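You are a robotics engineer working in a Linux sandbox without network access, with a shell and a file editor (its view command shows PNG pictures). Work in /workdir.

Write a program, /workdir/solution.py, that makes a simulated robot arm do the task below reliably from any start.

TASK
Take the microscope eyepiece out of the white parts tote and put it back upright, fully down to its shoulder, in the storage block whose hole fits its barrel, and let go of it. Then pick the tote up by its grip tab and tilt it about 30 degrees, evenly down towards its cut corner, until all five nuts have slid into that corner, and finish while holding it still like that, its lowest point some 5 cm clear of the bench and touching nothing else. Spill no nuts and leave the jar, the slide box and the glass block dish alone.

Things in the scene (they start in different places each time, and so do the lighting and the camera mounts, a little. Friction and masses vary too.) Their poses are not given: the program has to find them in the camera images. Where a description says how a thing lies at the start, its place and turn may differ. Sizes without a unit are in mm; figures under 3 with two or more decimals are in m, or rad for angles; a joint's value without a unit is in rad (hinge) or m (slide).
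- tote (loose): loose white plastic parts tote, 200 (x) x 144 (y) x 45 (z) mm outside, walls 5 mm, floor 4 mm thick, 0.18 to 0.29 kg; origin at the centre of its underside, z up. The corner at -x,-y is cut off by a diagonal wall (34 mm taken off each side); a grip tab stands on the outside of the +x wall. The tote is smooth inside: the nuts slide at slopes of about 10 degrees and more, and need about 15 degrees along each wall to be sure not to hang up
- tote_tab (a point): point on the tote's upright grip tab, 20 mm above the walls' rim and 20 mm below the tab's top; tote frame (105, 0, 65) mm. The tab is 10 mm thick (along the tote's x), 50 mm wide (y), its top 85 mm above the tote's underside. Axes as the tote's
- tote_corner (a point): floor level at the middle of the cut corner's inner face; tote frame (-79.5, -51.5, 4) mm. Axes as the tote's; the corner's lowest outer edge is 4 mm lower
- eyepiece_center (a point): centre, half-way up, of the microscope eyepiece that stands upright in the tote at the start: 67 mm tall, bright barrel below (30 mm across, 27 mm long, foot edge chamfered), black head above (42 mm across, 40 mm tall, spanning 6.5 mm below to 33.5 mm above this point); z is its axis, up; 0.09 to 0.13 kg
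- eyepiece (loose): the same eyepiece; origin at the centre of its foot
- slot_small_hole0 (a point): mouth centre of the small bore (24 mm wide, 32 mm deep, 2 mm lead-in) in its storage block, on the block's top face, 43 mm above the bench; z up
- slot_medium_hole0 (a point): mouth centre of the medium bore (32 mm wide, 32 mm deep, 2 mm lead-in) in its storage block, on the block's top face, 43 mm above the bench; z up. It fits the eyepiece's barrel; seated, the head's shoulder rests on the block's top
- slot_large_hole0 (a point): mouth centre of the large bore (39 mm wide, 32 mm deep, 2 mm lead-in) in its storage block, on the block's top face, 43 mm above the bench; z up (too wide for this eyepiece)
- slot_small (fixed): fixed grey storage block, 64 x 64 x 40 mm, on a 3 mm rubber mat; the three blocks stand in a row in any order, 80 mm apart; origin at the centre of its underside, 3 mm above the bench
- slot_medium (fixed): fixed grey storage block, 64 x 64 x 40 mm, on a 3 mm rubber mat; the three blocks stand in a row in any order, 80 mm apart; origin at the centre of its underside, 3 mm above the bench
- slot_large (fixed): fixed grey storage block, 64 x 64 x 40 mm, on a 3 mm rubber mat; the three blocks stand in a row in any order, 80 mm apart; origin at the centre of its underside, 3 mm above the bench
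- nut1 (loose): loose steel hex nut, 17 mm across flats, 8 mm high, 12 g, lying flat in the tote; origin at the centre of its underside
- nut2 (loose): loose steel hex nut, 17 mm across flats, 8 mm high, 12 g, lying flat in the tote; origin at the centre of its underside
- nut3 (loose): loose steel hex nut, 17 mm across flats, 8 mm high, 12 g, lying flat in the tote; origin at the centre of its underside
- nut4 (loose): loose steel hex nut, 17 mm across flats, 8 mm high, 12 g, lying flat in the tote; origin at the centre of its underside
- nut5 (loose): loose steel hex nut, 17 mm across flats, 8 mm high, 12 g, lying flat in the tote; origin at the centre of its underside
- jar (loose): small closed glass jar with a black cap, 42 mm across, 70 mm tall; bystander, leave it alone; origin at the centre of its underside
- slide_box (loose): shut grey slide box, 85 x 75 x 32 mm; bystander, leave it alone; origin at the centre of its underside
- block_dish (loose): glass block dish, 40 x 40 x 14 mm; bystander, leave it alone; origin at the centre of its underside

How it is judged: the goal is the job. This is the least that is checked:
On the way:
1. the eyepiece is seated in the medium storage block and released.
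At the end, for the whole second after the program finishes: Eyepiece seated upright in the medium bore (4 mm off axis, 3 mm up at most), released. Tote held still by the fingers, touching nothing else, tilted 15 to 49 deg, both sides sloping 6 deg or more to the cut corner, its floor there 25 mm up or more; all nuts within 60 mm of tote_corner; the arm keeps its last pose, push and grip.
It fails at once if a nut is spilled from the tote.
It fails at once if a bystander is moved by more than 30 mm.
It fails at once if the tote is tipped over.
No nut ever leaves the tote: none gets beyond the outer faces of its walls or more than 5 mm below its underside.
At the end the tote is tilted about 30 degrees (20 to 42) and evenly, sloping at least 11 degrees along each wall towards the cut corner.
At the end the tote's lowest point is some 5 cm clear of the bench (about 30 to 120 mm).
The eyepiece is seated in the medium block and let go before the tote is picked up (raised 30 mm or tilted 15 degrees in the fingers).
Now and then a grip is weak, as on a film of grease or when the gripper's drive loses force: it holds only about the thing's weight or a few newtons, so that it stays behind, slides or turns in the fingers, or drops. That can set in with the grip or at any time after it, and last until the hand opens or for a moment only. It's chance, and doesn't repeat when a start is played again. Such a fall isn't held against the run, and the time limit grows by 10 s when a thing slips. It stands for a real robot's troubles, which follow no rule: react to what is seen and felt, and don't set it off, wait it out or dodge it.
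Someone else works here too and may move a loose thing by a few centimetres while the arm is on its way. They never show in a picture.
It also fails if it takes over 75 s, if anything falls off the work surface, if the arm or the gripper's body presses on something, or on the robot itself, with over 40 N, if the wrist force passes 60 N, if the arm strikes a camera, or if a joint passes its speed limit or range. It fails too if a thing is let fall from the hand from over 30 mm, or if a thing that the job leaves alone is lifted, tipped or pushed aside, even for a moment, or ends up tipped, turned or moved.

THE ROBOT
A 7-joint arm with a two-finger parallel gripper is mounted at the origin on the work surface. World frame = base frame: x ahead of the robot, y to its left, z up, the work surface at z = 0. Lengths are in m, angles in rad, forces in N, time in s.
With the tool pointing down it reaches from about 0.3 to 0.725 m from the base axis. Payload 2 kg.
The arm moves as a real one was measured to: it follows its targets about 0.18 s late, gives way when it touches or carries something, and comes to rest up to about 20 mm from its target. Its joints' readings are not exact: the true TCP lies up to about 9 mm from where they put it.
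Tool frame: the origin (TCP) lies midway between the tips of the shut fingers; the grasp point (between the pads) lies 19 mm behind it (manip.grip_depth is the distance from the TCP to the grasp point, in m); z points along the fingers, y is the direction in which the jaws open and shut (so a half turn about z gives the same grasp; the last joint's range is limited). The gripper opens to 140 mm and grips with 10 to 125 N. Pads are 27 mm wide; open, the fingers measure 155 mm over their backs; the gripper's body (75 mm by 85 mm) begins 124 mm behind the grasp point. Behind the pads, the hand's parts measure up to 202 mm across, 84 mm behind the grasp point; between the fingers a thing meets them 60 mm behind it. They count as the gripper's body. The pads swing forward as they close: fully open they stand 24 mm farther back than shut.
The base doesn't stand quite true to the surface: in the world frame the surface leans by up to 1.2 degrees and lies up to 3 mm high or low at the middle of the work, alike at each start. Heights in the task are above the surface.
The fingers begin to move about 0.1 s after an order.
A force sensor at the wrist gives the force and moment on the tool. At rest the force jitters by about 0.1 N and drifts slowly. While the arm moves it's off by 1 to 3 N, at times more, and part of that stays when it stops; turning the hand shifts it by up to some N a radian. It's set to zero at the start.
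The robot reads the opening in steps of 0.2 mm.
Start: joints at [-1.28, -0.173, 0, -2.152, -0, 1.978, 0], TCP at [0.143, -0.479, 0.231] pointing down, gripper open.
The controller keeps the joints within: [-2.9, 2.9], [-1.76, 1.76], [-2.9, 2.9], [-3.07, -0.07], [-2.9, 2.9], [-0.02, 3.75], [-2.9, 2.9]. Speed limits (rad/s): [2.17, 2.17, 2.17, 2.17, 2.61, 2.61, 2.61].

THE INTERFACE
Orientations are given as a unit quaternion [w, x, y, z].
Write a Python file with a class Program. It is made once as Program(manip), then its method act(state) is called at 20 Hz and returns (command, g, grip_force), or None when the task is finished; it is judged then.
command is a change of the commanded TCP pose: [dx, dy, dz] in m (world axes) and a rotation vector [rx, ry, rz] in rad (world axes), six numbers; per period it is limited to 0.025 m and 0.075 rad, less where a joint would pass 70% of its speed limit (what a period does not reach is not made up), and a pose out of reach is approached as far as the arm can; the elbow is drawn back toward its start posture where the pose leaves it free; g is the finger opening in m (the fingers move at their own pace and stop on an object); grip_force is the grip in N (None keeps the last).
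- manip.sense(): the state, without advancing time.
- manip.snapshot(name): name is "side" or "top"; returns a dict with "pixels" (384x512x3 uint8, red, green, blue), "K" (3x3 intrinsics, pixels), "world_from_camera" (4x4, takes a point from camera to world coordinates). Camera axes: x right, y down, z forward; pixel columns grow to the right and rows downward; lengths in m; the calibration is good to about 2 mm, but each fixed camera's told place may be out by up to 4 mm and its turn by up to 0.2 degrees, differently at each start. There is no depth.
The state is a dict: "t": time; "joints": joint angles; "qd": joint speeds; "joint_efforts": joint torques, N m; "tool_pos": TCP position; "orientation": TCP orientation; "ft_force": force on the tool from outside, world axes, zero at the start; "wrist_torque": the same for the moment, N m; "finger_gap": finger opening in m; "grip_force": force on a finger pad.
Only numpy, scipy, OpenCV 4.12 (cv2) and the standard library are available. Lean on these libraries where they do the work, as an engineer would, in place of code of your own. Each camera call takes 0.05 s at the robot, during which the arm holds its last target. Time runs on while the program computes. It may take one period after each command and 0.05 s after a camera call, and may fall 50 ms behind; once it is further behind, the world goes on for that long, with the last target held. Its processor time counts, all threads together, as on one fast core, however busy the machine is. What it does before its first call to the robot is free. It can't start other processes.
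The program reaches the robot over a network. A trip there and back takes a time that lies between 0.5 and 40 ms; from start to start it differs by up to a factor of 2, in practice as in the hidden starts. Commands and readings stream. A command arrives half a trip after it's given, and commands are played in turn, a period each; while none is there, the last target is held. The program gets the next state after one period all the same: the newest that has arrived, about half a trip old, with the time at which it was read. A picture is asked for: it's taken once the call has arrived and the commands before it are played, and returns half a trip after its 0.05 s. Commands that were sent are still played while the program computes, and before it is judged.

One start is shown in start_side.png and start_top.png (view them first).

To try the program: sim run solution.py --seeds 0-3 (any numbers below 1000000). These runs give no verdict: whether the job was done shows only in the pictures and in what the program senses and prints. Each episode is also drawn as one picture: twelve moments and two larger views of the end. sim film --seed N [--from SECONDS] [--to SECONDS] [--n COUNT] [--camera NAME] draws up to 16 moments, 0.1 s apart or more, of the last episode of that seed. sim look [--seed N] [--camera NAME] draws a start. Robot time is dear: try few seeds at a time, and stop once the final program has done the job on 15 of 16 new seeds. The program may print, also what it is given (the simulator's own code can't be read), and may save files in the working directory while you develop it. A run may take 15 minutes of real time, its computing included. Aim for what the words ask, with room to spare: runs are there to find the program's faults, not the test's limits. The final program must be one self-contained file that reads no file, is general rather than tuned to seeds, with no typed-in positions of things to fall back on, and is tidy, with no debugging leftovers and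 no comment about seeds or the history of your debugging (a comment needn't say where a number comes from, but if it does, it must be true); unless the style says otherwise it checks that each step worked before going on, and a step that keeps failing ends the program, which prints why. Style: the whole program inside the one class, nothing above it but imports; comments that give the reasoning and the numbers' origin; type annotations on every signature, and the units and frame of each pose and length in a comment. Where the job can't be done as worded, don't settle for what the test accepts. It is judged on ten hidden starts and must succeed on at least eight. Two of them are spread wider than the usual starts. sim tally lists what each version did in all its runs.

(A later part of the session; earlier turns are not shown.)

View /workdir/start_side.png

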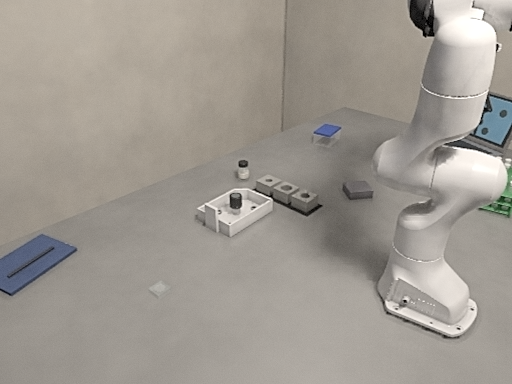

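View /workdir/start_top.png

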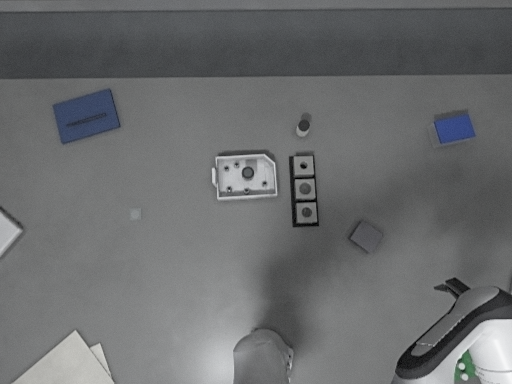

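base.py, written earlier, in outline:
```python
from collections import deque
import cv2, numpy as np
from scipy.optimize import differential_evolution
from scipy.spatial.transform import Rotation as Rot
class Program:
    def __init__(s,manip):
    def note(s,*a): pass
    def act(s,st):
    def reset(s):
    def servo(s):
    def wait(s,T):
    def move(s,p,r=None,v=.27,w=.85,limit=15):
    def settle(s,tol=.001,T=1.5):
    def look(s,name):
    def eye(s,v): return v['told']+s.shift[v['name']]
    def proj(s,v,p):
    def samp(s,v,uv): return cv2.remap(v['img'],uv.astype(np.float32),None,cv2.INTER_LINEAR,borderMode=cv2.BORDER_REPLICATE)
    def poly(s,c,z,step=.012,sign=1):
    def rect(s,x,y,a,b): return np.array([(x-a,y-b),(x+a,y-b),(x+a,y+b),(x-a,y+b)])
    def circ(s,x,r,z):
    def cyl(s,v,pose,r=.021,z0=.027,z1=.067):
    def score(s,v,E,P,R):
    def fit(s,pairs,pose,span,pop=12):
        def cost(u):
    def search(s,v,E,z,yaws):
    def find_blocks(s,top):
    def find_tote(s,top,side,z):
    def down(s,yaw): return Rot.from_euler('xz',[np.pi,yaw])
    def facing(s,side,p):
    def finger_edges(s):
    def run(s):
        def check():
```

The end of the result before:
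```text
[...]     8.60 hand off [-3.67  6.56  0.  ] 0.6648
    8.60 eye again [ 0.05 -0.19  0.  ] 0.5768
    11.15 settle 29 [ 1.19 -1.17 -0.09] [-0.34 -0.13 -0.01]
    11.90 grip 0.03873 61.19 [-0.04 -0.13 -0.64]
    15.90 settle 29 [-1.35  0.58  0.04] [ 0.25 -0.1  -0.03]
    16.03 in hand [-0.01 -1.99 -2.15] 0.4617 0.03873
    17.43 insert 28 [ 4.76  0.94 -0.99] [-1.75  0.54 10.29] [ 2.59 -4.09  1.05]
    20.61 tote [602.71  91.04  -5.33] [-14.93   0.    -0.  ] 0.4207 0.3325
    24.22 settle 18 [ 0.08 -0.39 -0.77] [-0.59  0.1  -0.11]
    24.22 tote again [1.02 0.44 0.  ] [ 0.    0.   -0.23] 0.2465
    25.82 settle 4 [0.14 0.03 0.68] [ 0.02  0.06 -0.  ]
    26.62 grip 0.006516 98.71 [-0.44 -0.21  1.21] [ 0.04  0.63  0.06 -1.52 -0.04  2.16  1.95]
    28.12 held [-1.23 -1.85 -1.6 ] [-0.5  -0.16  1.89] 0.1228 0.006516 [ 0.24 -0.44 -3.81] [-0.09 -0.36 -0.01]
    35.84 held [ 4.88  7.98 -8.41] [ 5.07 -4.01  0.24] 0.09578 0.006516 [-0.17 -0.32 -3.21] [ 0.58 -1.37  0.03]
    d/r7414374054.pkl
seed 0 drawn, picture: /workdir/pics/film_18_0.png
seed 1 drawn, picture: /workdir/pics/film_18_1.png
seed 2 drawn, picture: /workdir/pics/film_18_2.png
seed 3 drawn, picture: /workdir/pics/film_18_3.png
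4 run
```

```bash
cd /workdir; cat > a2.py <<'E'
import pickle,sys,numpy as np,cv2
from base import *
np.set_printoptions(precision=1,suppress=True,linewidth=200)
P=Program(None)
def crop(v,c,w,h,k,pts=()):
    c0=P.proj(v,c).astype(int)-[w//2,h//2]; im=cv2.resize(cv2.getRectSubPix(v['raw'],(w,h),tuple(c0+[(w-1)/2,(h-1)/2]))[...,::-1],None,fx=k,fy=k,interpolation=cv2.INTER_CUBIC)
    for p in pts:
        for q in (P.proj(v,p)-c0+.5)*k-.5: cv2.circle(im,tuple(np.rint(q).astype(int)),1,(0,0,255),-1)
    return im
if __name__=='__main__':
  rows=[];rows2=[]
  for f in 'r7413879855 r7412384207 r7410409179 r7414374054'.split():
    L,V,K=pickle.load(open(f'd/{f}.pkl','rb')); P.shift=V[-1][2]; row=[]
    for v,st,_ in V[2:6]:
        P.state=st; R=Rot.from_quat(st['orientation'],scalar_first=True)
        row.append(crop(v,st['tool_pos'],48,56,8,[st['tool_pos']+R.apply(P.finger_edges()[:,0])]))
    rows.append(np.hstack(row)); row=[]
    for (t,sv,tv),_ in K:
        for v in(sv,tv): row.append(crop(v,t[0]+[0,0,.03],120,100,4,[t[0]+t[1].apply(P.tote_edges[::2,0])]))
    rows2.append(np.hstack(row))
  cv2.imwrite('z.png',np.vstack(rows));cv2.imwrite('z2.png',np.vstack(rows2))
  for l in L:
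    if 14<l['t']<17.7: print('%.2f'%l['t'],l['tool_pos']*1e3,(l['tool_pos']-l['ref'])*1e3,l['trim'][:3]*1e3,np.degrees(l['trim'][3:]),l['ft_force'],l['wrist_torque']*100)
E
python3 a2.py
```

View /workdir/z.png

View /workdir/z2.png

```text
14.05 [600.7 -92.7 140.7] [-4.  -4.1 21.6] [3.1 7.8 3.5] [1.3 0.5 0.5] [-1.2  0.2 -0. ] [-9.  -3.5 -0.2]
14.10 [600.3 -91.5 138.4] [-4.4 -2.9 24.2] [3.7 8.4 3. ] [1.4 0.4 0.5] [-1.   0.1 -0.5] [-7.9 -4.  -1.2]
14.15 [599.5 -90.  135.4] [-5.1 -1.4 25.7] [4.4 8.7 2.5] [1.3 0.4 0.5] [-1.2 -0.4 -0.2] [-7.6 -4.5 -0.5]
14.20 [598.7 -88.4 131.8] [-5.9  0.2 25.9] [5.  8.7 1.9] [1.3 0.2 0.5] [-0.8  0.1 -1.6] [-4.9  3.2 -0.4]
14.25 [598.8 -87.  127.6] [-5.8  1.6 24.9] [5.5 8.6 1.4] [1.3 0.1 0.5] [-0.9  0.2 -1.3] [-3.2  2.2 -0.1]
14.30 [599.9 -86.1 123. ] [-4.7  2.5 22.3] [6.1 8.4 0.9] [ 1.3 -0.   0.5] [ 0.3  0.9 -0.7] [-1.9 -2.1 -0.2]
14.35 [601.4 -85.7 118. ] [-3.2  2.9 17.9] [6.5 8.  0.4] [ 1.3 -0.2  0.4] [ 0.6  0.2 -1.1] [-2.3 -5.2  0.9]
14.40 [602.8 -85.7 112.7] [-1.8  2.9 12.6] [6.7 7.7 0.2] [ 1.2 -0.3  0.4] [ 0.1  0.1 -0.9] [-3.1 -6.8 -0.6]
14.45 [603.9 -86.  107.5] [-0.7  2.6  7.4] [6.8 7.3 0.1] [ 1.2 -0.4  0.3] [-0.1  0.7 -1.6] [-4.5 -6.3 -0.2]
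14.50 [604.6 -86.3 102.8] [-0.   2.3  2.8] [6.8 7.  0.5] [ 1.2 -0.6  0.3] [ 0.   0.4 -1.8] [-6.  -5.6 -0.2]
14.55 [605.  -86.5  99. ] [ 0.4  2.1 -1. ] [6.7 6.6 1.2] [ 1.2 -0.8  0.2] [-0.1 -0.1 -2. ] [-6.  -4.7 -0.8]
14.60 [605.3 -86.7  96.5] [ 0.6  1.9 -3.5] [6.6 6.2 2.2] [ 1.2 -0.9  0.2] [-0.1 -0.4 -2.1] [-4.1 -3.7  0. ]
14.65 [605.4 -87.   95.2] [ 0.8  1.6 -4.8] [6.4 5.9 3.1] [ 1.2 -1.1  0.1] [-0.1 -0.4 -1.9] [-2.7 -0.3 -0.1]
14.70 [605.8 -87.4  94.9] [ 1.2  1.2 -5.1] [6.2 5.7 4.1] [ 1.2 -1.2  0. ] [-0.5  0.3 -1.6] [-3.5 -0.6 -0.2]
14.75 [606.6 -88.   95.2] [ 2.   0.6 -4.9] [5.8 5.6 5.1] [ 1.3 -1.3  0. ] [-0.3  0.8 -1.3] [-3.8 -0.7 -0.4]
14.80 [607.3 -88.7  95.7] [ 2.7 -0.1 -4.3] [5.3 5.6 6.1] [ 1.3 -1.4 -0. ] [-0.1 -0.4 -1.4] [-5.2 -3.4 -0.5]
14.85 [607.9 -89.4  96.6] [ 3.3 -0.8 -3.4] [4.6 5.8 6.8] [ 1.3 -1.4 -0. ] [-0.5 -0.7 -1.1] [-5.4 -2.7 -0.3]
14.90 [608.2 -90.   97.7] [ 3.5 -1.4 -2.3] [3.9 6.  7.3] [ 1.3 -1.4 -0. ] [-0.4 -0.5 -1.5] [-6.4  0.3  0.6]
14.95 [608.2 -90.4  98.9] [ 3.6 -1.8 -1.2] [3.2 6.4 7.6] [ 1.3 -1.4 -0. ] [-0.1  0.  -1.2] [-7.5 -1.4 -0.3]
15.00 [608.1 -90.5 100. ] [ 3.4 -1.9 -0. ] [2.5 6.8 7.6] [ 1.3 -1.4 -0. ] [-0.1 -0.2 -1.4] [-8.4 -1.4 -1.1]
15.05 [607.6 -90.4 101. ] [ 3.  -1.8  1. ] [1.9 7.1 7.4] [ 1.3 -1.4  0. ] [-0.5 -0.9 -1.3] [-7.6  0.1 -0.7]
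15.10 [606.9 -90.  101.7] [ 2.3 -1.4  1.7] [1.4 7.4 7.1] [ 1.3 -1.4  0. ] [-0.1 -0.4 -0.5] [-7.3  0.5 -0.4]
15.15 [606.1 -89.3 102.1] [ 1.5 -0.7  2.1] [1.1 7.6 6.7] [ 1.3 -1.4  0. ] [ 0.3  0.1 -0.4] [-6.5  0.   0.7]
15.20 [605.2 -88.6 102.2] [0.5 0.1 2.2] [1.  7.5 6.2] [ 1.3 -1.3  0. ] [-0.  -0.1 -0.7] [-7.1  0.9 -0.1]
15.25 [604.3 -87.8 102. ] [-0.4  0.8  1.9] [1.1 7.4 5.8] [ 1.3 -1.3  0. ] [-0.6 -0.1 -1. ] [-5.2  2.3 -0.5]
15.30 [603.5 -87.1 101.5] [-1.1  1.5  1.5] [1.3 7.1 5.5] [ 1.2 -1.3 -0. ] [-0.3 -0.4 -1. ] [-4.   3.2  1. ]
15.35 [603.  -86.6 100.9] [-1.6  2.   0.9] [1.6 6.7 5.4] [ 1.2 -1.3 -0. ] [ 0.1  0.3 -1.6] [-4.  -1.2  0.8]
15.40 [602.7 -86.4 100.4] [-1.9  2.2  0.4] [2.  6.2 5.3] [ 1.2 -1.4 -0.1] [ 0.1  0.3 -1.6] [-4.3 -0.  -0.2]
15.45 [602.5 -86.4 100. ] [-2.1  2.3  0. ] [2.4 5.8 5.3] [ 1.1 -1.4 -0.1] [-0.3 -0.  -1.2] [-3.7  1.8 -0.8]
15.50 [602.6 -86.5  99.9] [-2.1  2.1 -0.1] [2.9 5.4 5.3] [ 1.1 -1.4 -0.1] [ 0.2  0.1 -1.3] [-4.4 -0.2  0.4]
15.55 [602.7 -86.9  99.9] [-1.9  1.7 -0.1] [3.2 5.  5.3] [ 1.  -1.4 -0.1] [ 0.3 -0.  -1.5] [-5.1  1.6 -0.4]
15.60 [602.9 -87.4 100. ] [-1.7  1.2 -0. ] [3.6 4.8 5.4] [ 1.  -1.4 -0.1] [ 0.1  0.2 -1.7] [-5.7  0.6 -0.5]
15.65 [603.1 -87.8 100. ] [-1.5  0.8  0. ] [3.9 4.6 5.4] [ 1.  -1.4 -0.1] [ 0.5  0.2 -0.8] [-7.2 -0.2 -0. ]
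15.70 [603.2 -88.2 100.1] [-1.4  0.4  0. ] [4.2 4.5 5.3] [ 0.9 -1.4 -0.1] [ 0.5 -0.2 -1.1] [-7.4  1.1  0.2]
15.75 [603.2 -88.4 100.1] [-1.4  0.2  0.1] [4.5 4.5 5.3] [ 0.9 -1.3 -0.1] [ 0.2 -0.2 -1.1] [-8.   0.4 -0.1]
15.80 [603.2 -88.4 100.1] [-1.4  0.2  0.1] [4.7 4.5 5.3] [ 0.8 -1.3 -0.1] [ 0.2 -0.2 -1.2] [-7.6  1.1  0. ]
15.85 [603.2 -88.3 100.1] [-1.4  0.3  0. ] [5.  4.4 5.3] [ 0.8 -1.3 -0.1] [ 0.1 -0.1 -1.3] [-8.3 -0.5  0.4]
15.90 [603.3 -88.  100.1] [-1.3  0.6  0. ] [5.3 4.3 5.3] [ 0.7 -1.3 -0.1] [-0.2 -0.1 -1.3] [-6.8  0.8  0.3]
16.03 [603.4 -86.9 100. ] [-1.2  1.7  1.2] [5.5 4.  5.3] [ 0.7 -1.3 -0.1] [-0.3 -0.3 -1.5] [-6.   0.2 -0.9]
16.08 [603.5 -86.6 100. ] [-1.2  2.   2.4] [5.8 3.5 5.3] [ 0.6 -1.2 -0.1] [-0.2  0.1 -1.8] [-5.6  1.6  0.1]
16.13 [603.5 -86.4 100. ] [-1.1  2.3  3.6] [6.  3.1 5.3] [ 0.6 -1.2 -0.2] [-0.  -0.1 -1.3] [-5.2  1.2  0.2]
16.18 [603.5 -86.2 100. ] [-1.1  2.4  4.8] [6.2 2.6 5.2] [ 0.5 -1.2 -0.2] [ 0.  -0.3 -1.2] [-4.  -0.1 -0.1]
16.23 [603.5 -86.3 100. ] [-1.1  2.3  6. ] [6.4 2.2 5. ] [ 0.4 -1.2 -0.2] [ 0.3 -0.2 -0.9] [-4.3  0.8 -0.8]
16.28 [603.5 -86.5 100. ] [-1.1  2.1  7.2] [6.6 1.8 4.6] [ 0.4 -1.2 -0.2] [ 0.1 -0.2 -0.9] [-6.   0.8  0.2]
16.33 [603.5 -86.8 100. ] [-1.1  1.8  8.4] [6.9 1.4 4.1] [ 0.3 -1.1 -0.2] [ 0.  -0.3 -1.1] [-5.5  1.9 -0.3]
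16.38 [603.6 -87.2  99.8] [-1.   1.4  9.4] [7.1 1.1 3.4] [ 0.3 -1.1 -0.2] [-0.1 -0.2 -0.9] [-5.4  2.2  0.2]
16.43 [603.8 -87.6  99.4] [-0.8  1.1 10.1] [7.2 0.9 2.5] [ 0.2 -1.1 -0.2] [-0.7 -0.  -0.5] [-6.8  1.9  0. ]
16.48 [604.1 -87.9  98.4] [-0.6  0.7 10.4] [7.3 0.8 1.7] [ 0.2 -1.1 -0.2] [-0.2 -0.3 -1.1] [-7.5  1.5  0.4]
16.53 [604.4 -88.1  97.1] [-0.2  0.5 10.2] [7.4 0.7 0.8] [ 0.1 -1.  -0.2] [-0.2 -0.2 -0.9] [-6.7  1.1 -0.9]
16.58 [604.7 -88.2  95.2] [0.1 0.4 9.6] [7.3 0.6 0.1] [ 0.  -1.  -0.2] [-0.4  0.1 -0.6] [-8.1  2.  -0.5]
16.63 [605.1 -88.2  93.1] [0.4 0.4 8.6] [ 7.3  0.5 -0.4] [-0.  -1.  -0.2] [-0.7 -0.1 -0.5] [-7.2  1.5 -0.1]
16.68 [605.3 -88.1  90.6] [0.7 0.5 7.4] [ 7.1  0.4 -0.6] [-0.1 -1.  -0.2] [ 0.1 -0.5 -1.1] [-7.1  0.3  0.2]
16.73 [605.5 -87.9  88.2] [0.9 0.8 6.1] [ 7.   0.3 -0.7] [-0.1 -0.9 -0.2] [ 0.2 -0.4 -1.2] [-6.6  2.  -0.7]
16.78 [605.6 -87.6  85.8] [0.9 1.  4.9] [ 7.   0.3 -0.7] [-0.1 -0.9 -0.2] [ 0.3  0.1 -1.5] [-6.4  0.1 -0.2]
16.83 [605.8 -87.6  84.1] [1.1 0.9 4.5] [ 7.   0.3 -0.7] [-0.1 -0.9 -0.2] [-0.7  0.4  6.8] [ 2.9 44.1  3. ]
16.88 [606.5 -87.6  84.3] [1.9 0.8 5.9] [ 7.   0.3 -0.7] [-0.1 -0.9 -0.2] [-0.7  0.3  2.7] [-1.2 16.  -0.2]
16.93 [606.9 -87.6  84.4] [2.3 0.8 7.2] [ 7.   0.3 -0.7] [-0.1 -0.9 -0.2] [-0.3  0.5  1.4] [-4.3  5.4 -0.3]
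16.98 [607.  -87.6  84.3] [2.5 0.7 8.3] [ 7.   0.3 -0.7] [-0.1 -0.9 -0.2] [-0.9  0.1  2.7] [-3.4 16.7 -0.5]
17.03 [607.2 -87.6  84.3] [2.7 0.7 9.5] [ 7.   0.3 -0.7] [-0.1 -0.9 -0.2] [-0.8  0.3  3.5] [-2.7 19.1  0.5]
17.08 [607.5 -87.6  84.3] [ 3.   0.6 10.6] [ 7.   0.3 -0.7] [-0.1 -0.9 -0.2] [-0.8  0.5  4.1] [-1.9 21.9  1.4]
17.13 [607.7 -87.6  84.2] [ 3.4  0.5 11.8] [ 7.   0.3 -0.7] [-0.1 -0.9 -0.2] [-1.1  0.2  4.5] [-1.5 26.5  0.4]
17.18 [608.  -87.6  84.2] [ 3.7  0.4 13. ] [ 7.   0.3 -0.7] [-0.1 -0.9 -0.2] [-0.9  0.5  5.1] [-0.7 31.   1.2]
17.23 [608.3 -87.6  84.2] [ 4.   0.4 14.1] [ 7.   0.3 -0.7] [-0.1 -0.9 -0.2] [-1.  0.  6.] [ 0.6 35.   1.2]
17.28 [608.5 -87.6  84.1] [ 4.4  0.3 15.3] [ 7.   0.3 -0.7] [-0.1 -0.9 -0.2] [-1.2  0.   6.3] [ 1.  38.6  0.4]
17.33 [608.8 -87.6  84.1] [ 4.8  0.3 16.5] [ 7.   0.3 -0.7] [-0.1 -0.9 -0.2] [-1.5  0.1  7.3] [ 1.  41.9  1. ]
17.38 [609.1 -87.7  84.1] [ 5.2  0.2 17.6] [ 7.   0.3 -0.7] [-0.1 -0.9 -0.2] [-1.8  0.1  8.1] [ 1.2 46.5  0.4]
17.43 [609.4 -87.7  84. ] [ 5.5  0.2 17.6] [ 7.   0.3 -0.7] [-0.1 -0.9 -0.2] [-2.   0.2  8.8] [ 2.2 50.4 -0.1]
17.48 [609.7 -87.7  84. ] [ 5.8  0.2 17.6] [ 7.   0.3 -0.7] [-0.1 -0.9 -0.2] [-1.9  0.2  9.5] [ 2.2 54.6  0.1]
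17.53 [609.9 -87.7  84. ] [ 6.1  0.2 17.5] [ 7.   0.3 -0.7] [-0.1 -0.9 -0.2] [-2.2  0.1 10.2] [ 3.8 58.5  0.6]
17.58 [610.2 -87.7  84. ] [ 6.3  0.2 17.5] [ 7.   0.3 -0.7] [-0.1 -0.9 -0.2] [-2.2  0.4 10.3] [ 4.2 57.7  1. ]
17.63 [610.4 -87.7  84. ] [ 6.5  0.2 17.5] [ 7.   0.3 -0.7] [-0.1 -0.9 -0.2] [-1.9  0.2 10.5] [ 3.8 58.8  0.8]
```

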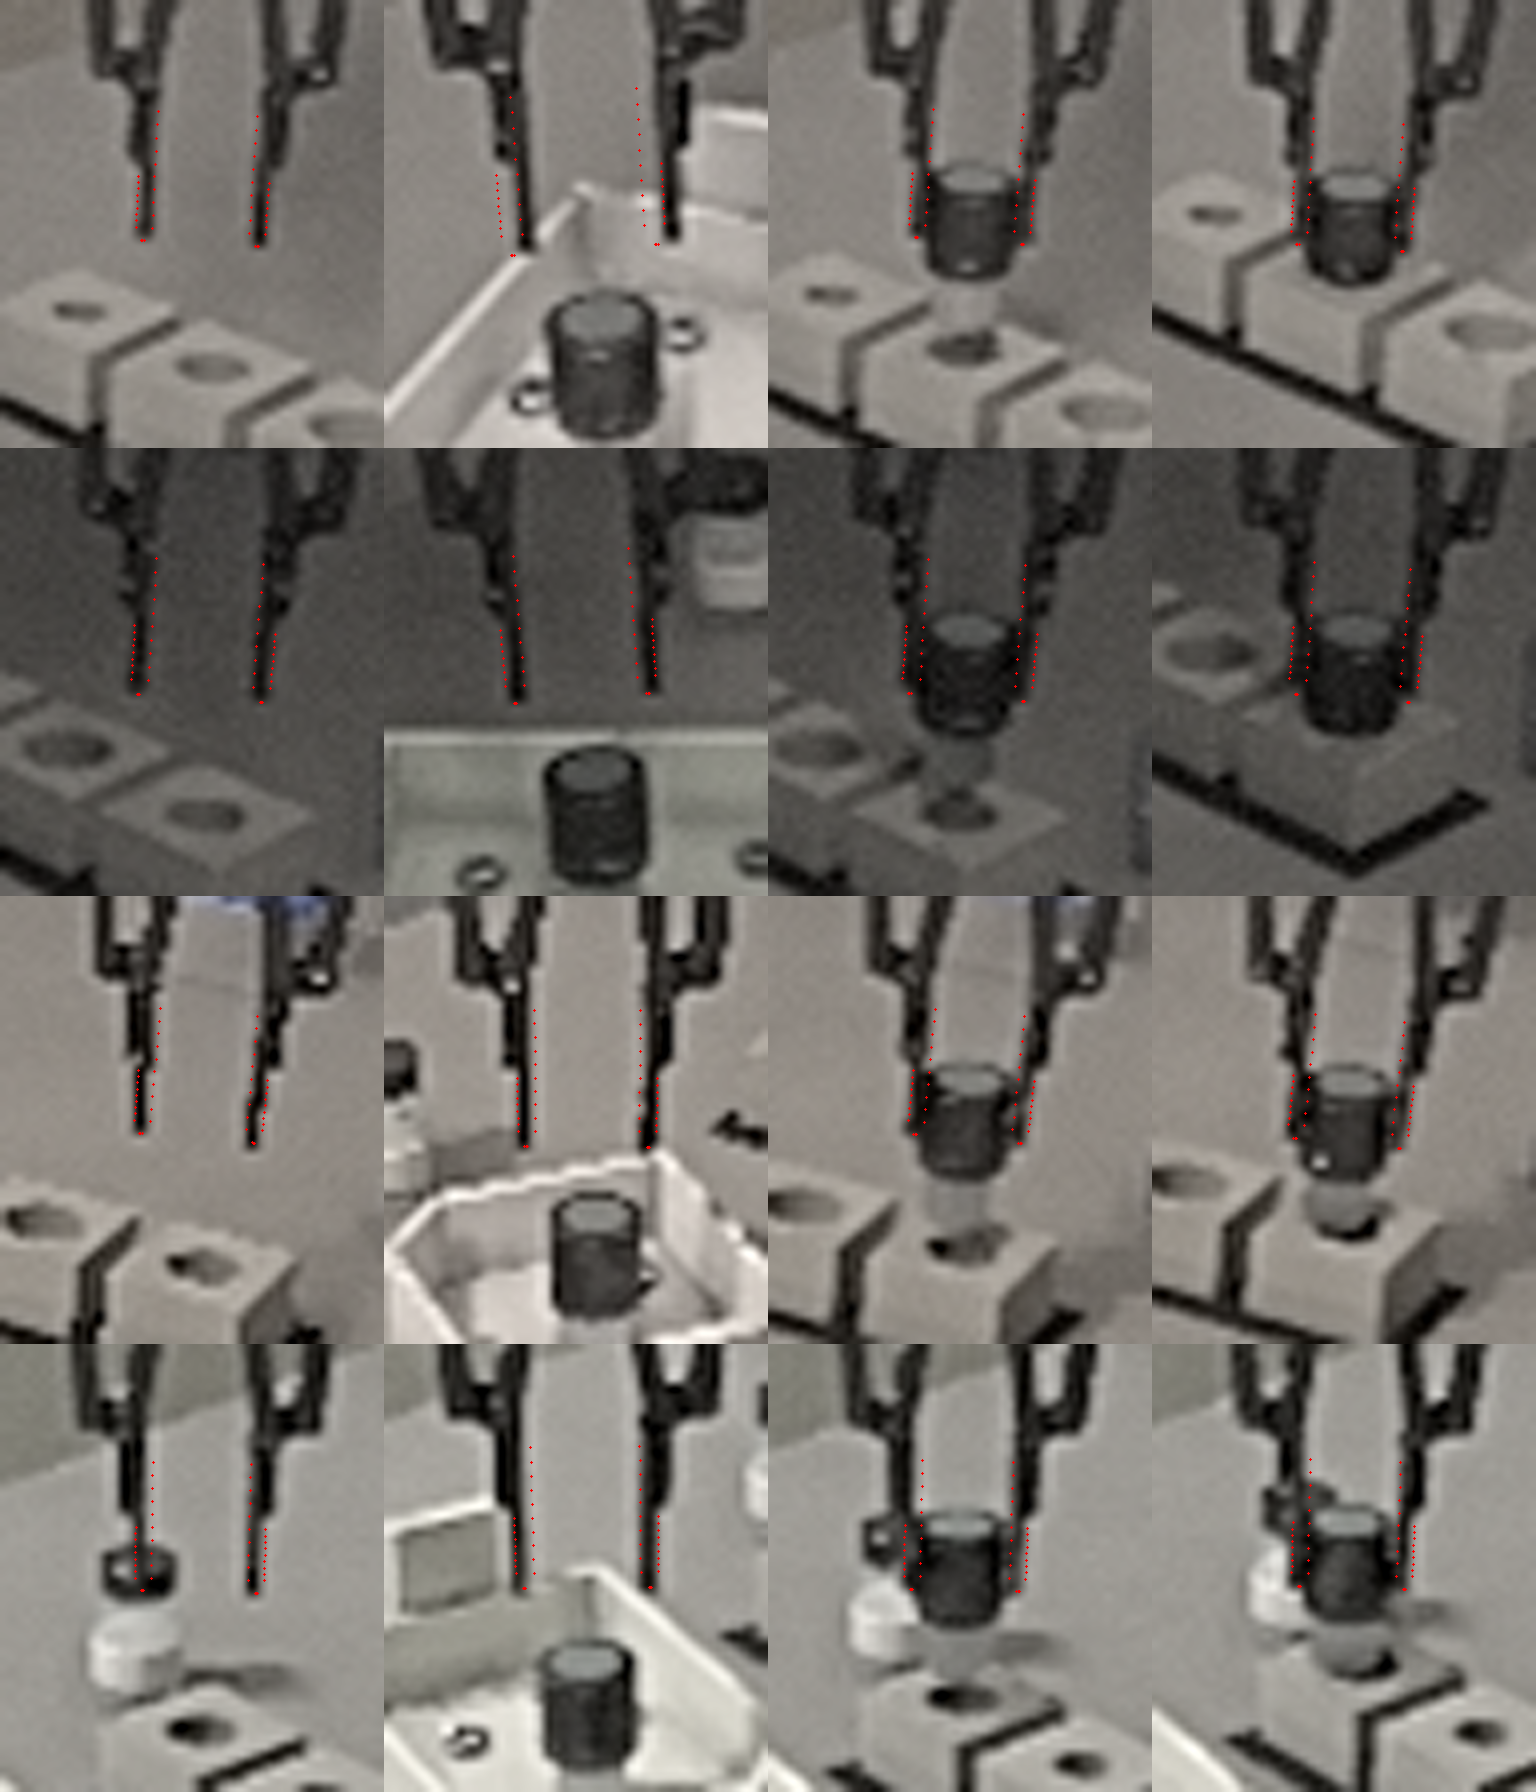

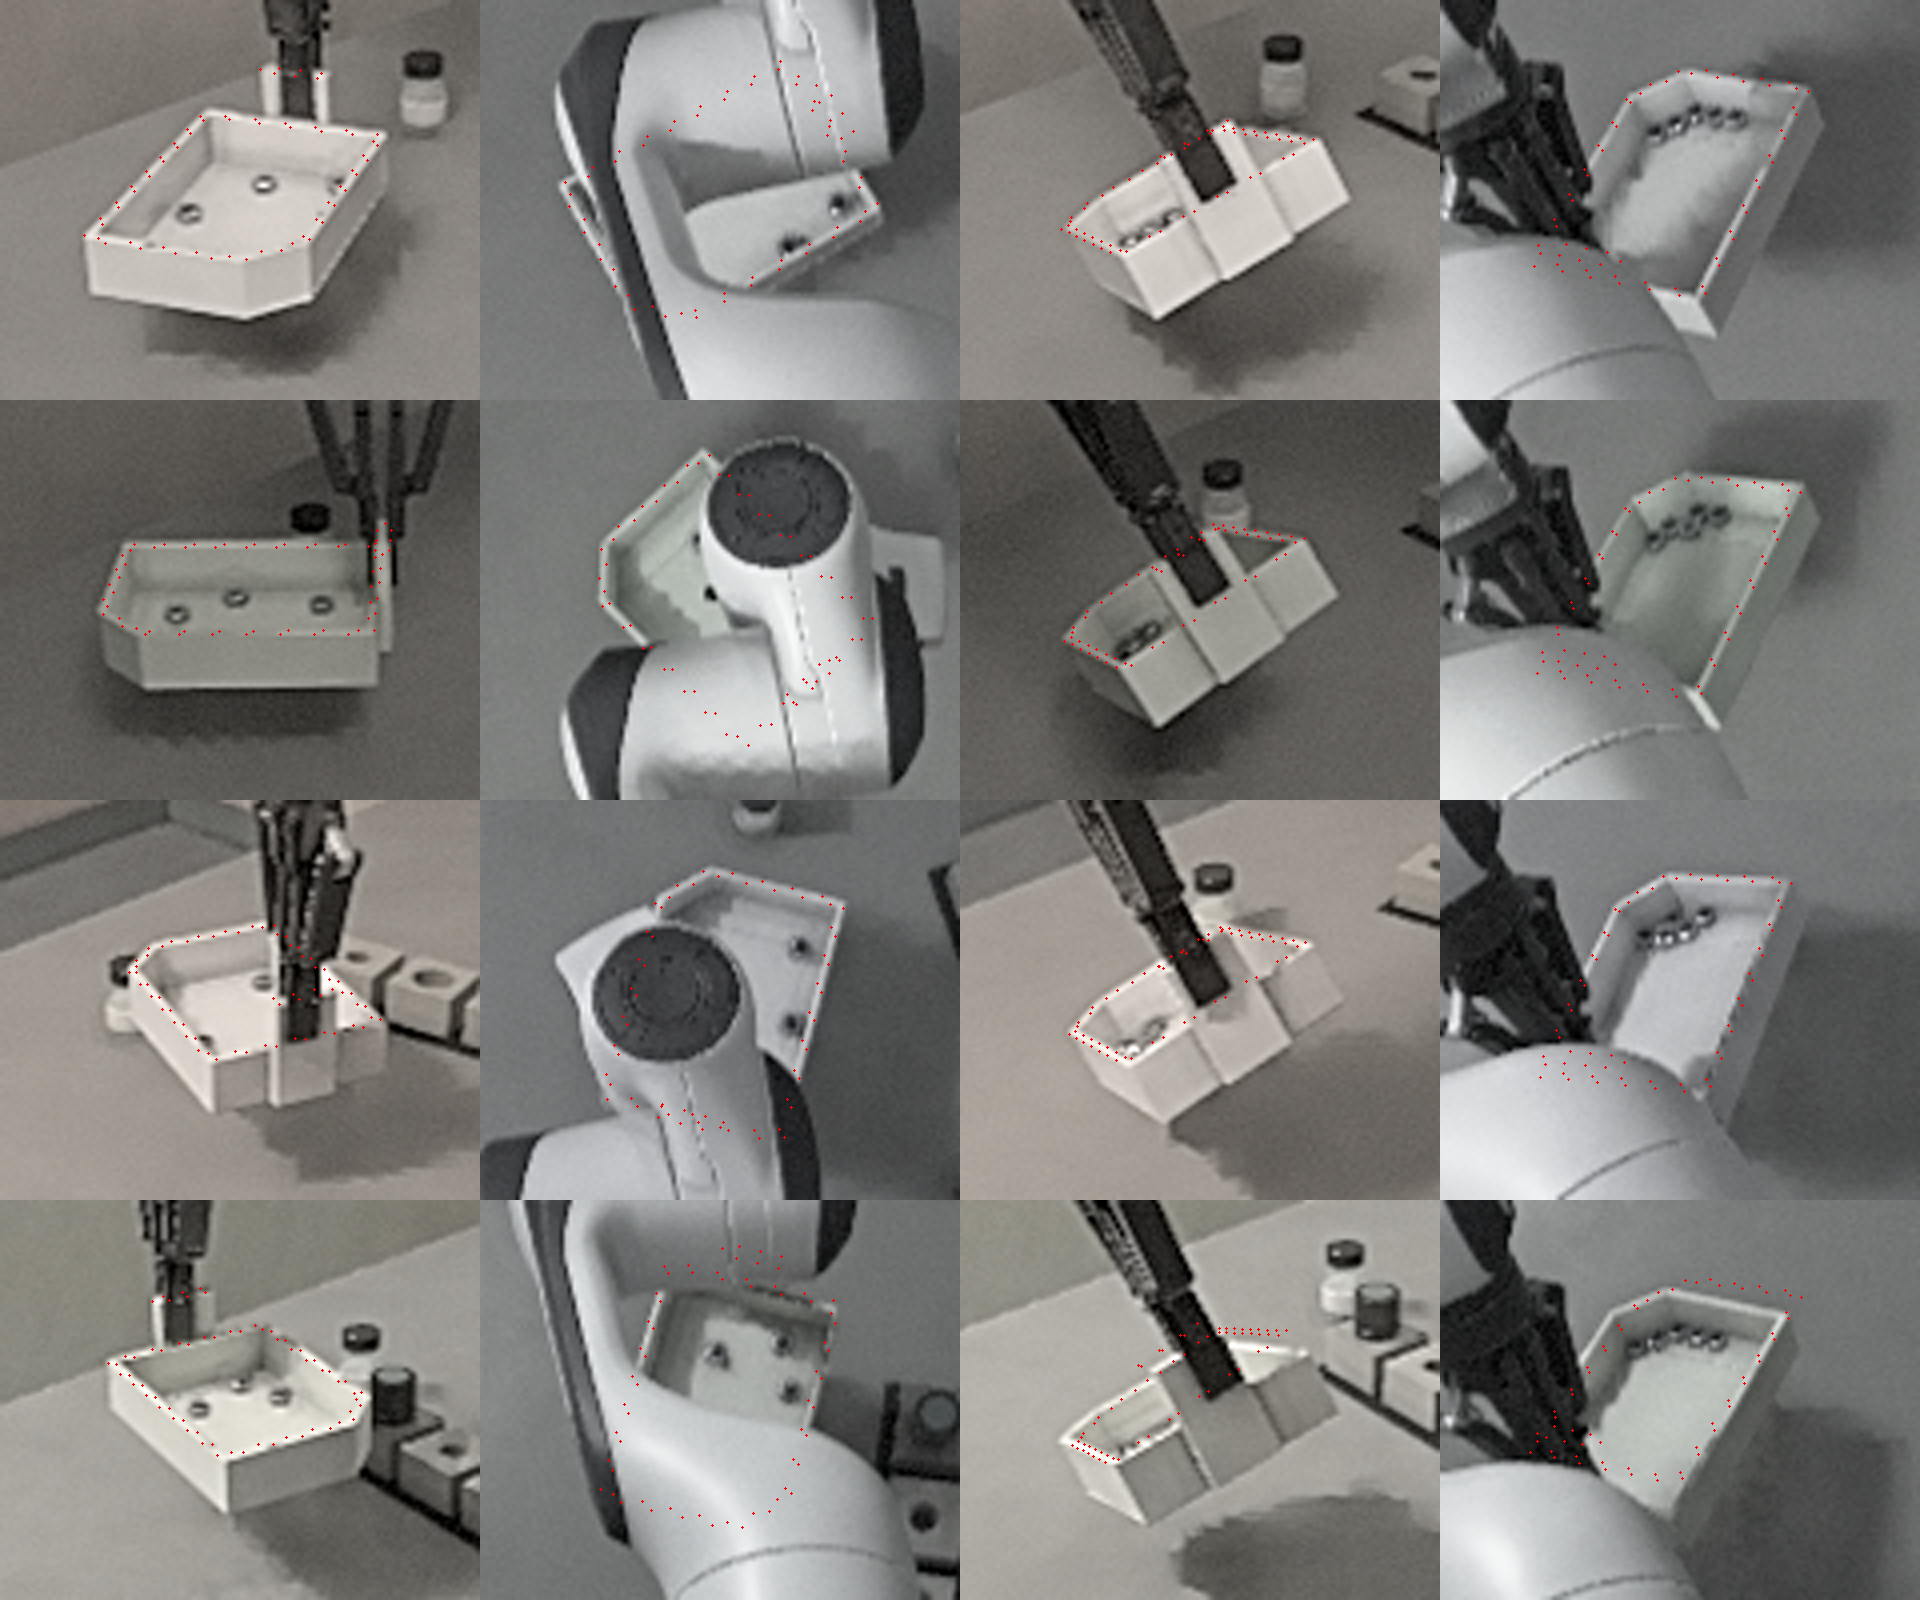

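```bash
cd /workdir; cat > a3.py <<'E'
from a2 import *
import glob
from scipy.signal import lfilter
L,_=pickle.load(open(sorted(glob.glob('d/ex1*'))[0],'rb'))
for tag in('m1','m2','m3'):
  idx=[i for i,l in enumerate(L) if l['tag']==tag]
  c=np.array([L[i]['cp'] for i in idx]); m=np.array([L[i]['tool_pos'] for i in idx]); res=[]
  for d in range(1,6):
    for a in(.25,.33,.4,.5,.7,1):
        x=np.r_[[c[0]]*d,c[:-d]]-c[0]; y=lfilter([a],[1,a-1],x,axis=0)+c[0]
        res.append((round(np.std(np.diff(m-y,axis=0))*1e3,2),round(np.std(m-y,axis=0).mean()*1e3,2),d,a))
  print(tag,sorted(res)[:5])
# mean finger profile
prof=[];ims=[]
for f in 'r7413879855 r7412384207 r7410409179 r7414374054'.split():
    L,V,K=pickle.load(open(f'd/{f}.pkl','rb')); P.shift=V[-1][2]; row=[]
    for v,st,_ in V[2:5]:
        R=Rot.from_quat(st['orientation'],scalar_first=True)
        Y,Z=np.meshgrid(np.arange(-60,60.1,.5),np.arange(-110,40,.5)); G=np.stack([0*Y,Y,Z],-1)/1e3
        I=P.samp(v,P.proj(v,st['tool_pos']+G@R.as_matrix().T)); row.append(I)
        pr=I[int(2*(110-20)):int(2*(110-8))].mean(0); a,b=np.argmin(pr[:120]),120+np.argmin(pr[120:])
        vp=I[:,[a,b]].mean(1); 
        print('%.1f'%(st['finger_gap']*1e3),'centre',(a+b)/4-60,'half',(b-a)/4,'tip',np.argmax(np.diff(vp[200:250]))/2-10)
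    ims.append(np.hstack(row))
cv2.imwrite('z.png',cv2.resize(np.clip(np.vstack(ims)*170,0,255).astype(np.uint8),None,fx=1.5,fy=1.5))
E
python3 a3.py
```

View /workdir/z.png

```text
m1 [(np.float64(0.46), np.float64(2.94), 4, 0.5), (np.float64(0.46), np.float64(3.11), 5, 0.7), (np.float64(0.47), np.float64(2.97), 5, 1), (np.float64(0.47), np.float64(3.21), 4, 0.4), (np.float64(0.5), np.float64(3.01), 3, 0.33)]
m2 [(np.float64(0.34), np.float64(1.96), 5, 0.5), (np.float64(0.38), np.float64(2.36), 5, 0.7), (np.float64(0.4), np.float64(2.32), 4, 0.33), (np.float64(0.41), np.float64(2.49), 4, 0.4), (np.float64(0.43), np.float64(2.4), 5, 0.4)]
m3 [(np.float64(0.3), np.float64(1.7), 5, 0.7), (np.float64(0.31), np.float64(1.68), 4, 0.4), (np.float64(0.32), np.float64(1.66), 4, 0.5), (np.float64(0.32), np.float64(1.72), 5, 1), (np.float64(0.35), np.float64(1.72), 3, 0.33)]
42.0 centre 0.75 half 24.25 tip 6.5
42.0 centre 5.25 half 24.75 tip 7.5
38.6 centre -0.25 half 17.25 tip 6.5
42.0 centre -1.25 half 24.25 tip 6.0
42.0 centre 2.0 half 25.0 tip 7.5
38.7 centre -0.75 half 17.75 tip 7.0
42.0 centre -1.0 half 26.0 tip 9.0
42.0 centre 0.25 half 25.75 tip 8.0
38.6 centre -2.0 half 16.0 tip 13.5
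42.0 centre -1.75 half 24.25 tip 10.5
42.0 centre -1.25 half 26.25 tip 10.0
38.7 centre -2.5 half 15.5 tip 13.5
```

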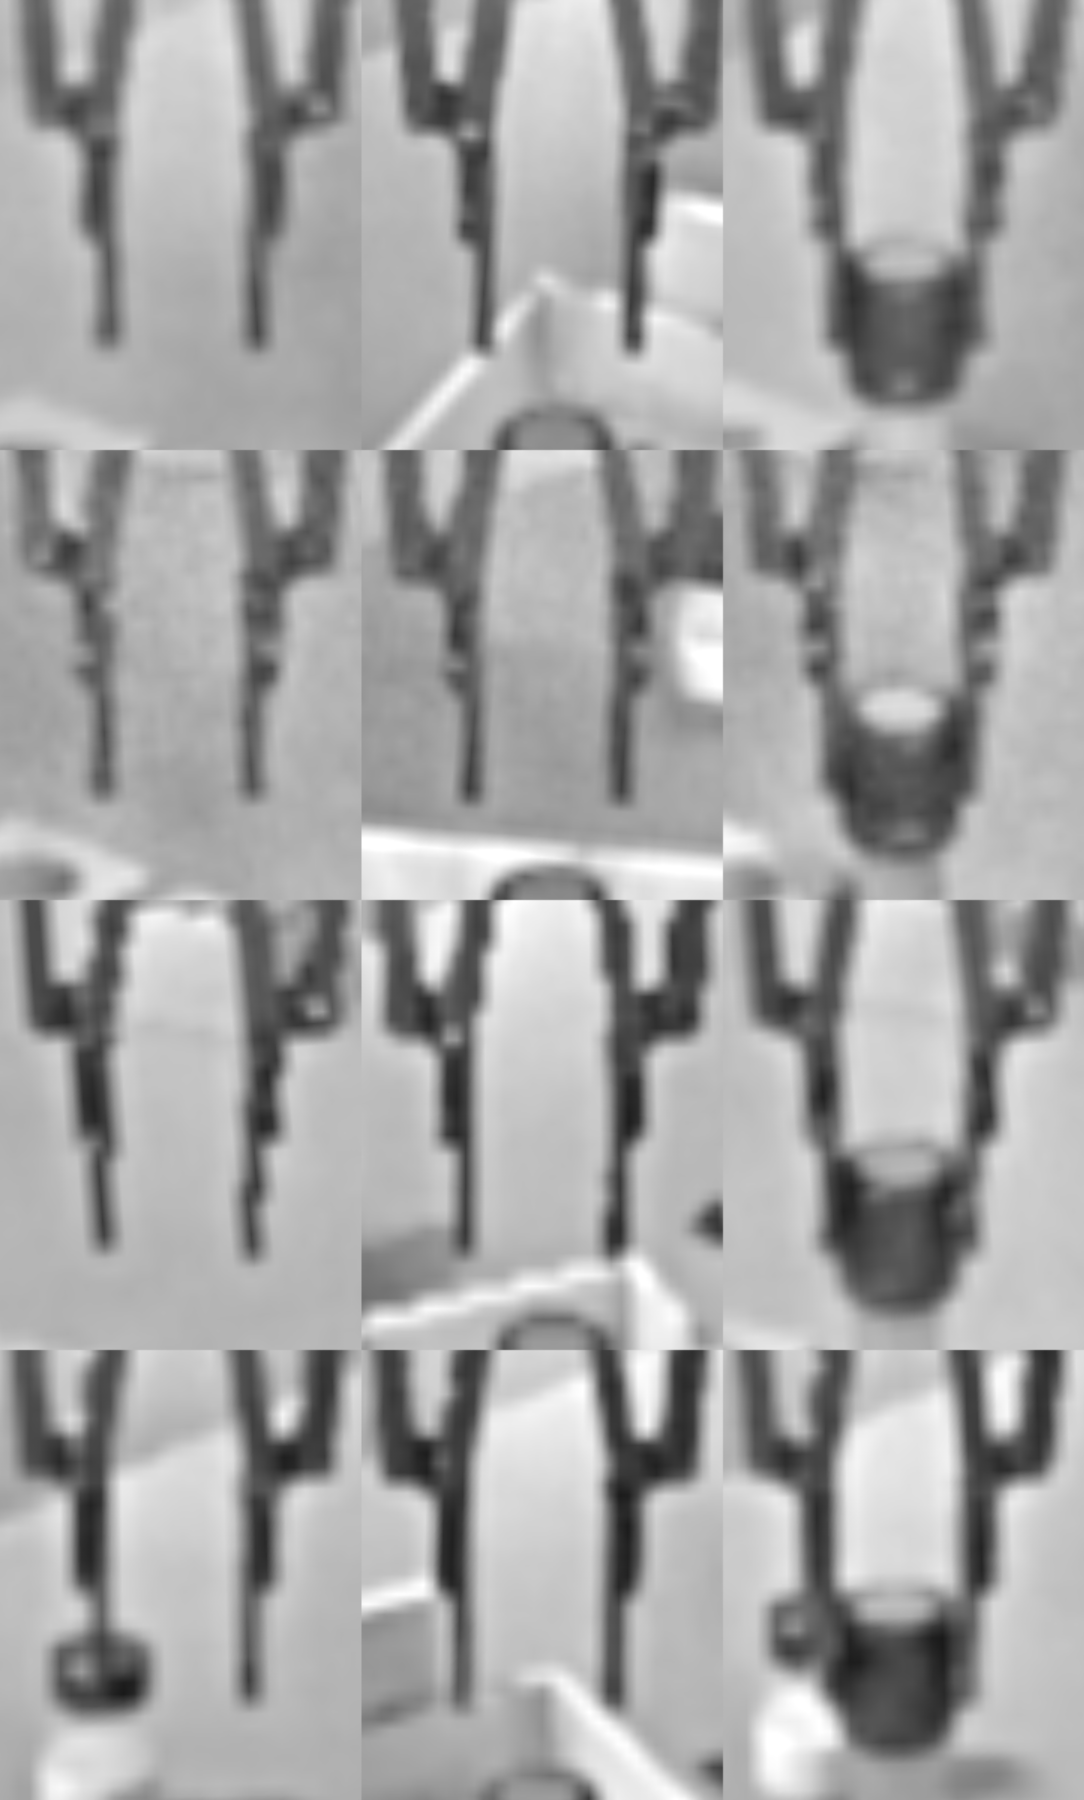

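```bash
cd /workdir; cat > a4.py <<'E'
from a2 import *
def FE(g,a=.001,b=.0072,held=False):
    g=g/2; out=[]
    for k in(1,-1):
        out+=[[[0,k*(g+a),-z],[0,k,0],[0,0,1]] for z in np.arange(.033 if held else 0,.07,.004)]
        out+=[[[0,k*(g+b),-z],[0,-k,0],[0,0,1]] for z in np.arange(0,.027,.004)]
        out+=[[[0,k*(g+.0125),-z],[0,-k,0],[0,0,1]] for z in np.arange(.036,.06,.004)]
        out+=[[[-.0135,k*(g+y),0],[0,0,-1],[0,1,0]] for y in(.0035,.004,.0045)]
        out+=[[[-.0135,k*(g+y),-.075],[0,0,-1],[0,1,0]] for y in np.arange(.018,.029,.002)]
    return np.array(out,float)
for f in 'r7413879855 r7412384207 r7410409179 r7414374054'.split():
    L,V,K=pickle.load(open(f'd/{f}.pkl','rb')); P.shift=V[-1][2]; print(f)
    hole,BE=P.find_blocks(V[0][0]); hole,_=P.fit([(V[1][0],BE)],(np.r_[hole[0][:2],.042],hole[1]),[.02,.02,0,0,0,0.02],pop=25)
    for i,(v,st,_) in enumerate(V[2:6]):
        R=Rot.from_quat(st['orientation'],scalar_first=True); p=st['tool_pos']
        seen,sc=P.fit([(v,FE(.042,held=i>1))],(p,R),[.012,.012,0,0,0,0],pop=30)
        o=R.inv().apply(seen[0]-p)*1e3; x=''
        if i>1:
            z=p[2]-.044
            e=(np.r_[p[:2],z],Rot.identity()); e2,s2=P.fit([(v,P.cyl(v,e)[:24])],e,[.012,.012,0,0,0,0],pop=30)
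            x=('head-hand',R.inv().apply(e2[0]-seen[0])*1e3,'head-hole',R.inv().apply(e2[0]-hole[0])*1e3,'hand-hole',R.inv().apply(seen[0]-hole[0])*1e3)
        print(i,p*1e3,o,'%.2f'%sc,*x)
E
python3 a4.py
```

```text
r7413879855
0 [ 571.  -196.   106.9] [-4.4  0.7 -0. ] 0.58
1 [563.4 243.1 101.7] [-2.2  5.5  0. ] 0.65
2 [ 563.9 -199.6  101.8] [-3.   0.7  0. ] 0.55 head-hand [ 3.3 -2.2 44. ] head-hole [ -1.3  -2.9 -15.7] hand-hole [ -4.6  -0.7 -59.7]
3 [ 563.  -200.5   60.2] [-2.4  0.9  0. ] 0.56 head-hand [ 4.3 -0.7 44. ] head-hole [ 0.5  0.4 25.8] hand-hole [ -3.8   1.1 -18.2]
r7412384207
0 [ 415.2 -176.8  107.4] [-1.9 -1.   0. ] 0.53
1 [590.8 157.4 102.6] [-3.5  1.4 -0. ] 0.54
2 [ 418.5 -192.6  100.8] [-0.2 -1.1  0. ] 0.51 head-hand [ 5.1 -0.5 44. ] head-hole [  9.4  -2.  -14.8] hand-hole [  4.3  -1.5 -58.8]
3 [ 415.9 -189.5   58.3] [ 0.  -1.1 -0. ] 0.55 head-hand [ 5.9  1.3 44. ] head-hole [ 6.1  0.4 27.7] hand-hole [  0.2  -0.9 -16.3]
r7410409179
0 [ 481.1 -253.3  108.2] [-7.8 -0.8 -0. ] 0.68
1 [558.9  14.4 105.9] [-7.6 -0.3 -0. ] 0.71
2 [ 474.5 -252.5  102.8] [-5.7 -0.7 -0. ] 0.64 head-hand [ 3.3 -0.8 44. ] head-hole [ -1.9  -3.7 -16.7] hand-hole [ -5.2  -2.9 -60.8]
3 [ 476.5 -254.2   87.7] [-4.8 -0.1 -0.1] 0.63 head-hand [ 4.1 -3.1 44.1] head-hole [ 2.9 -6.3 -1.6] hand-hole [ -1.2  -3.3 -45.7]
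r7414374054
0 [612.2 -93.8 109.7] [-4.5 -1.8 -0. ] 0.64
1 [583.1  88.8 104.8] [-6.9 -1.4  0. ] 0.72
2 [603.3 -88.  100.1] [-3.2 -1.8  0. ] 0.64 head-hand [ 6.9 -1.2 44. ] head-hole [  4.6  -2.9 -14.1] hand-hole [ -2.3  -1.7 -58. ]
3 [610.4 -87.7  84. ] [-2.5 -1.7 -0. ] 0.62 head-hand [10.5 -2.3 44.1] head-hole [14.  -9.5  2.3] hand-hole [  3.5  -7.2 -41.8]
```

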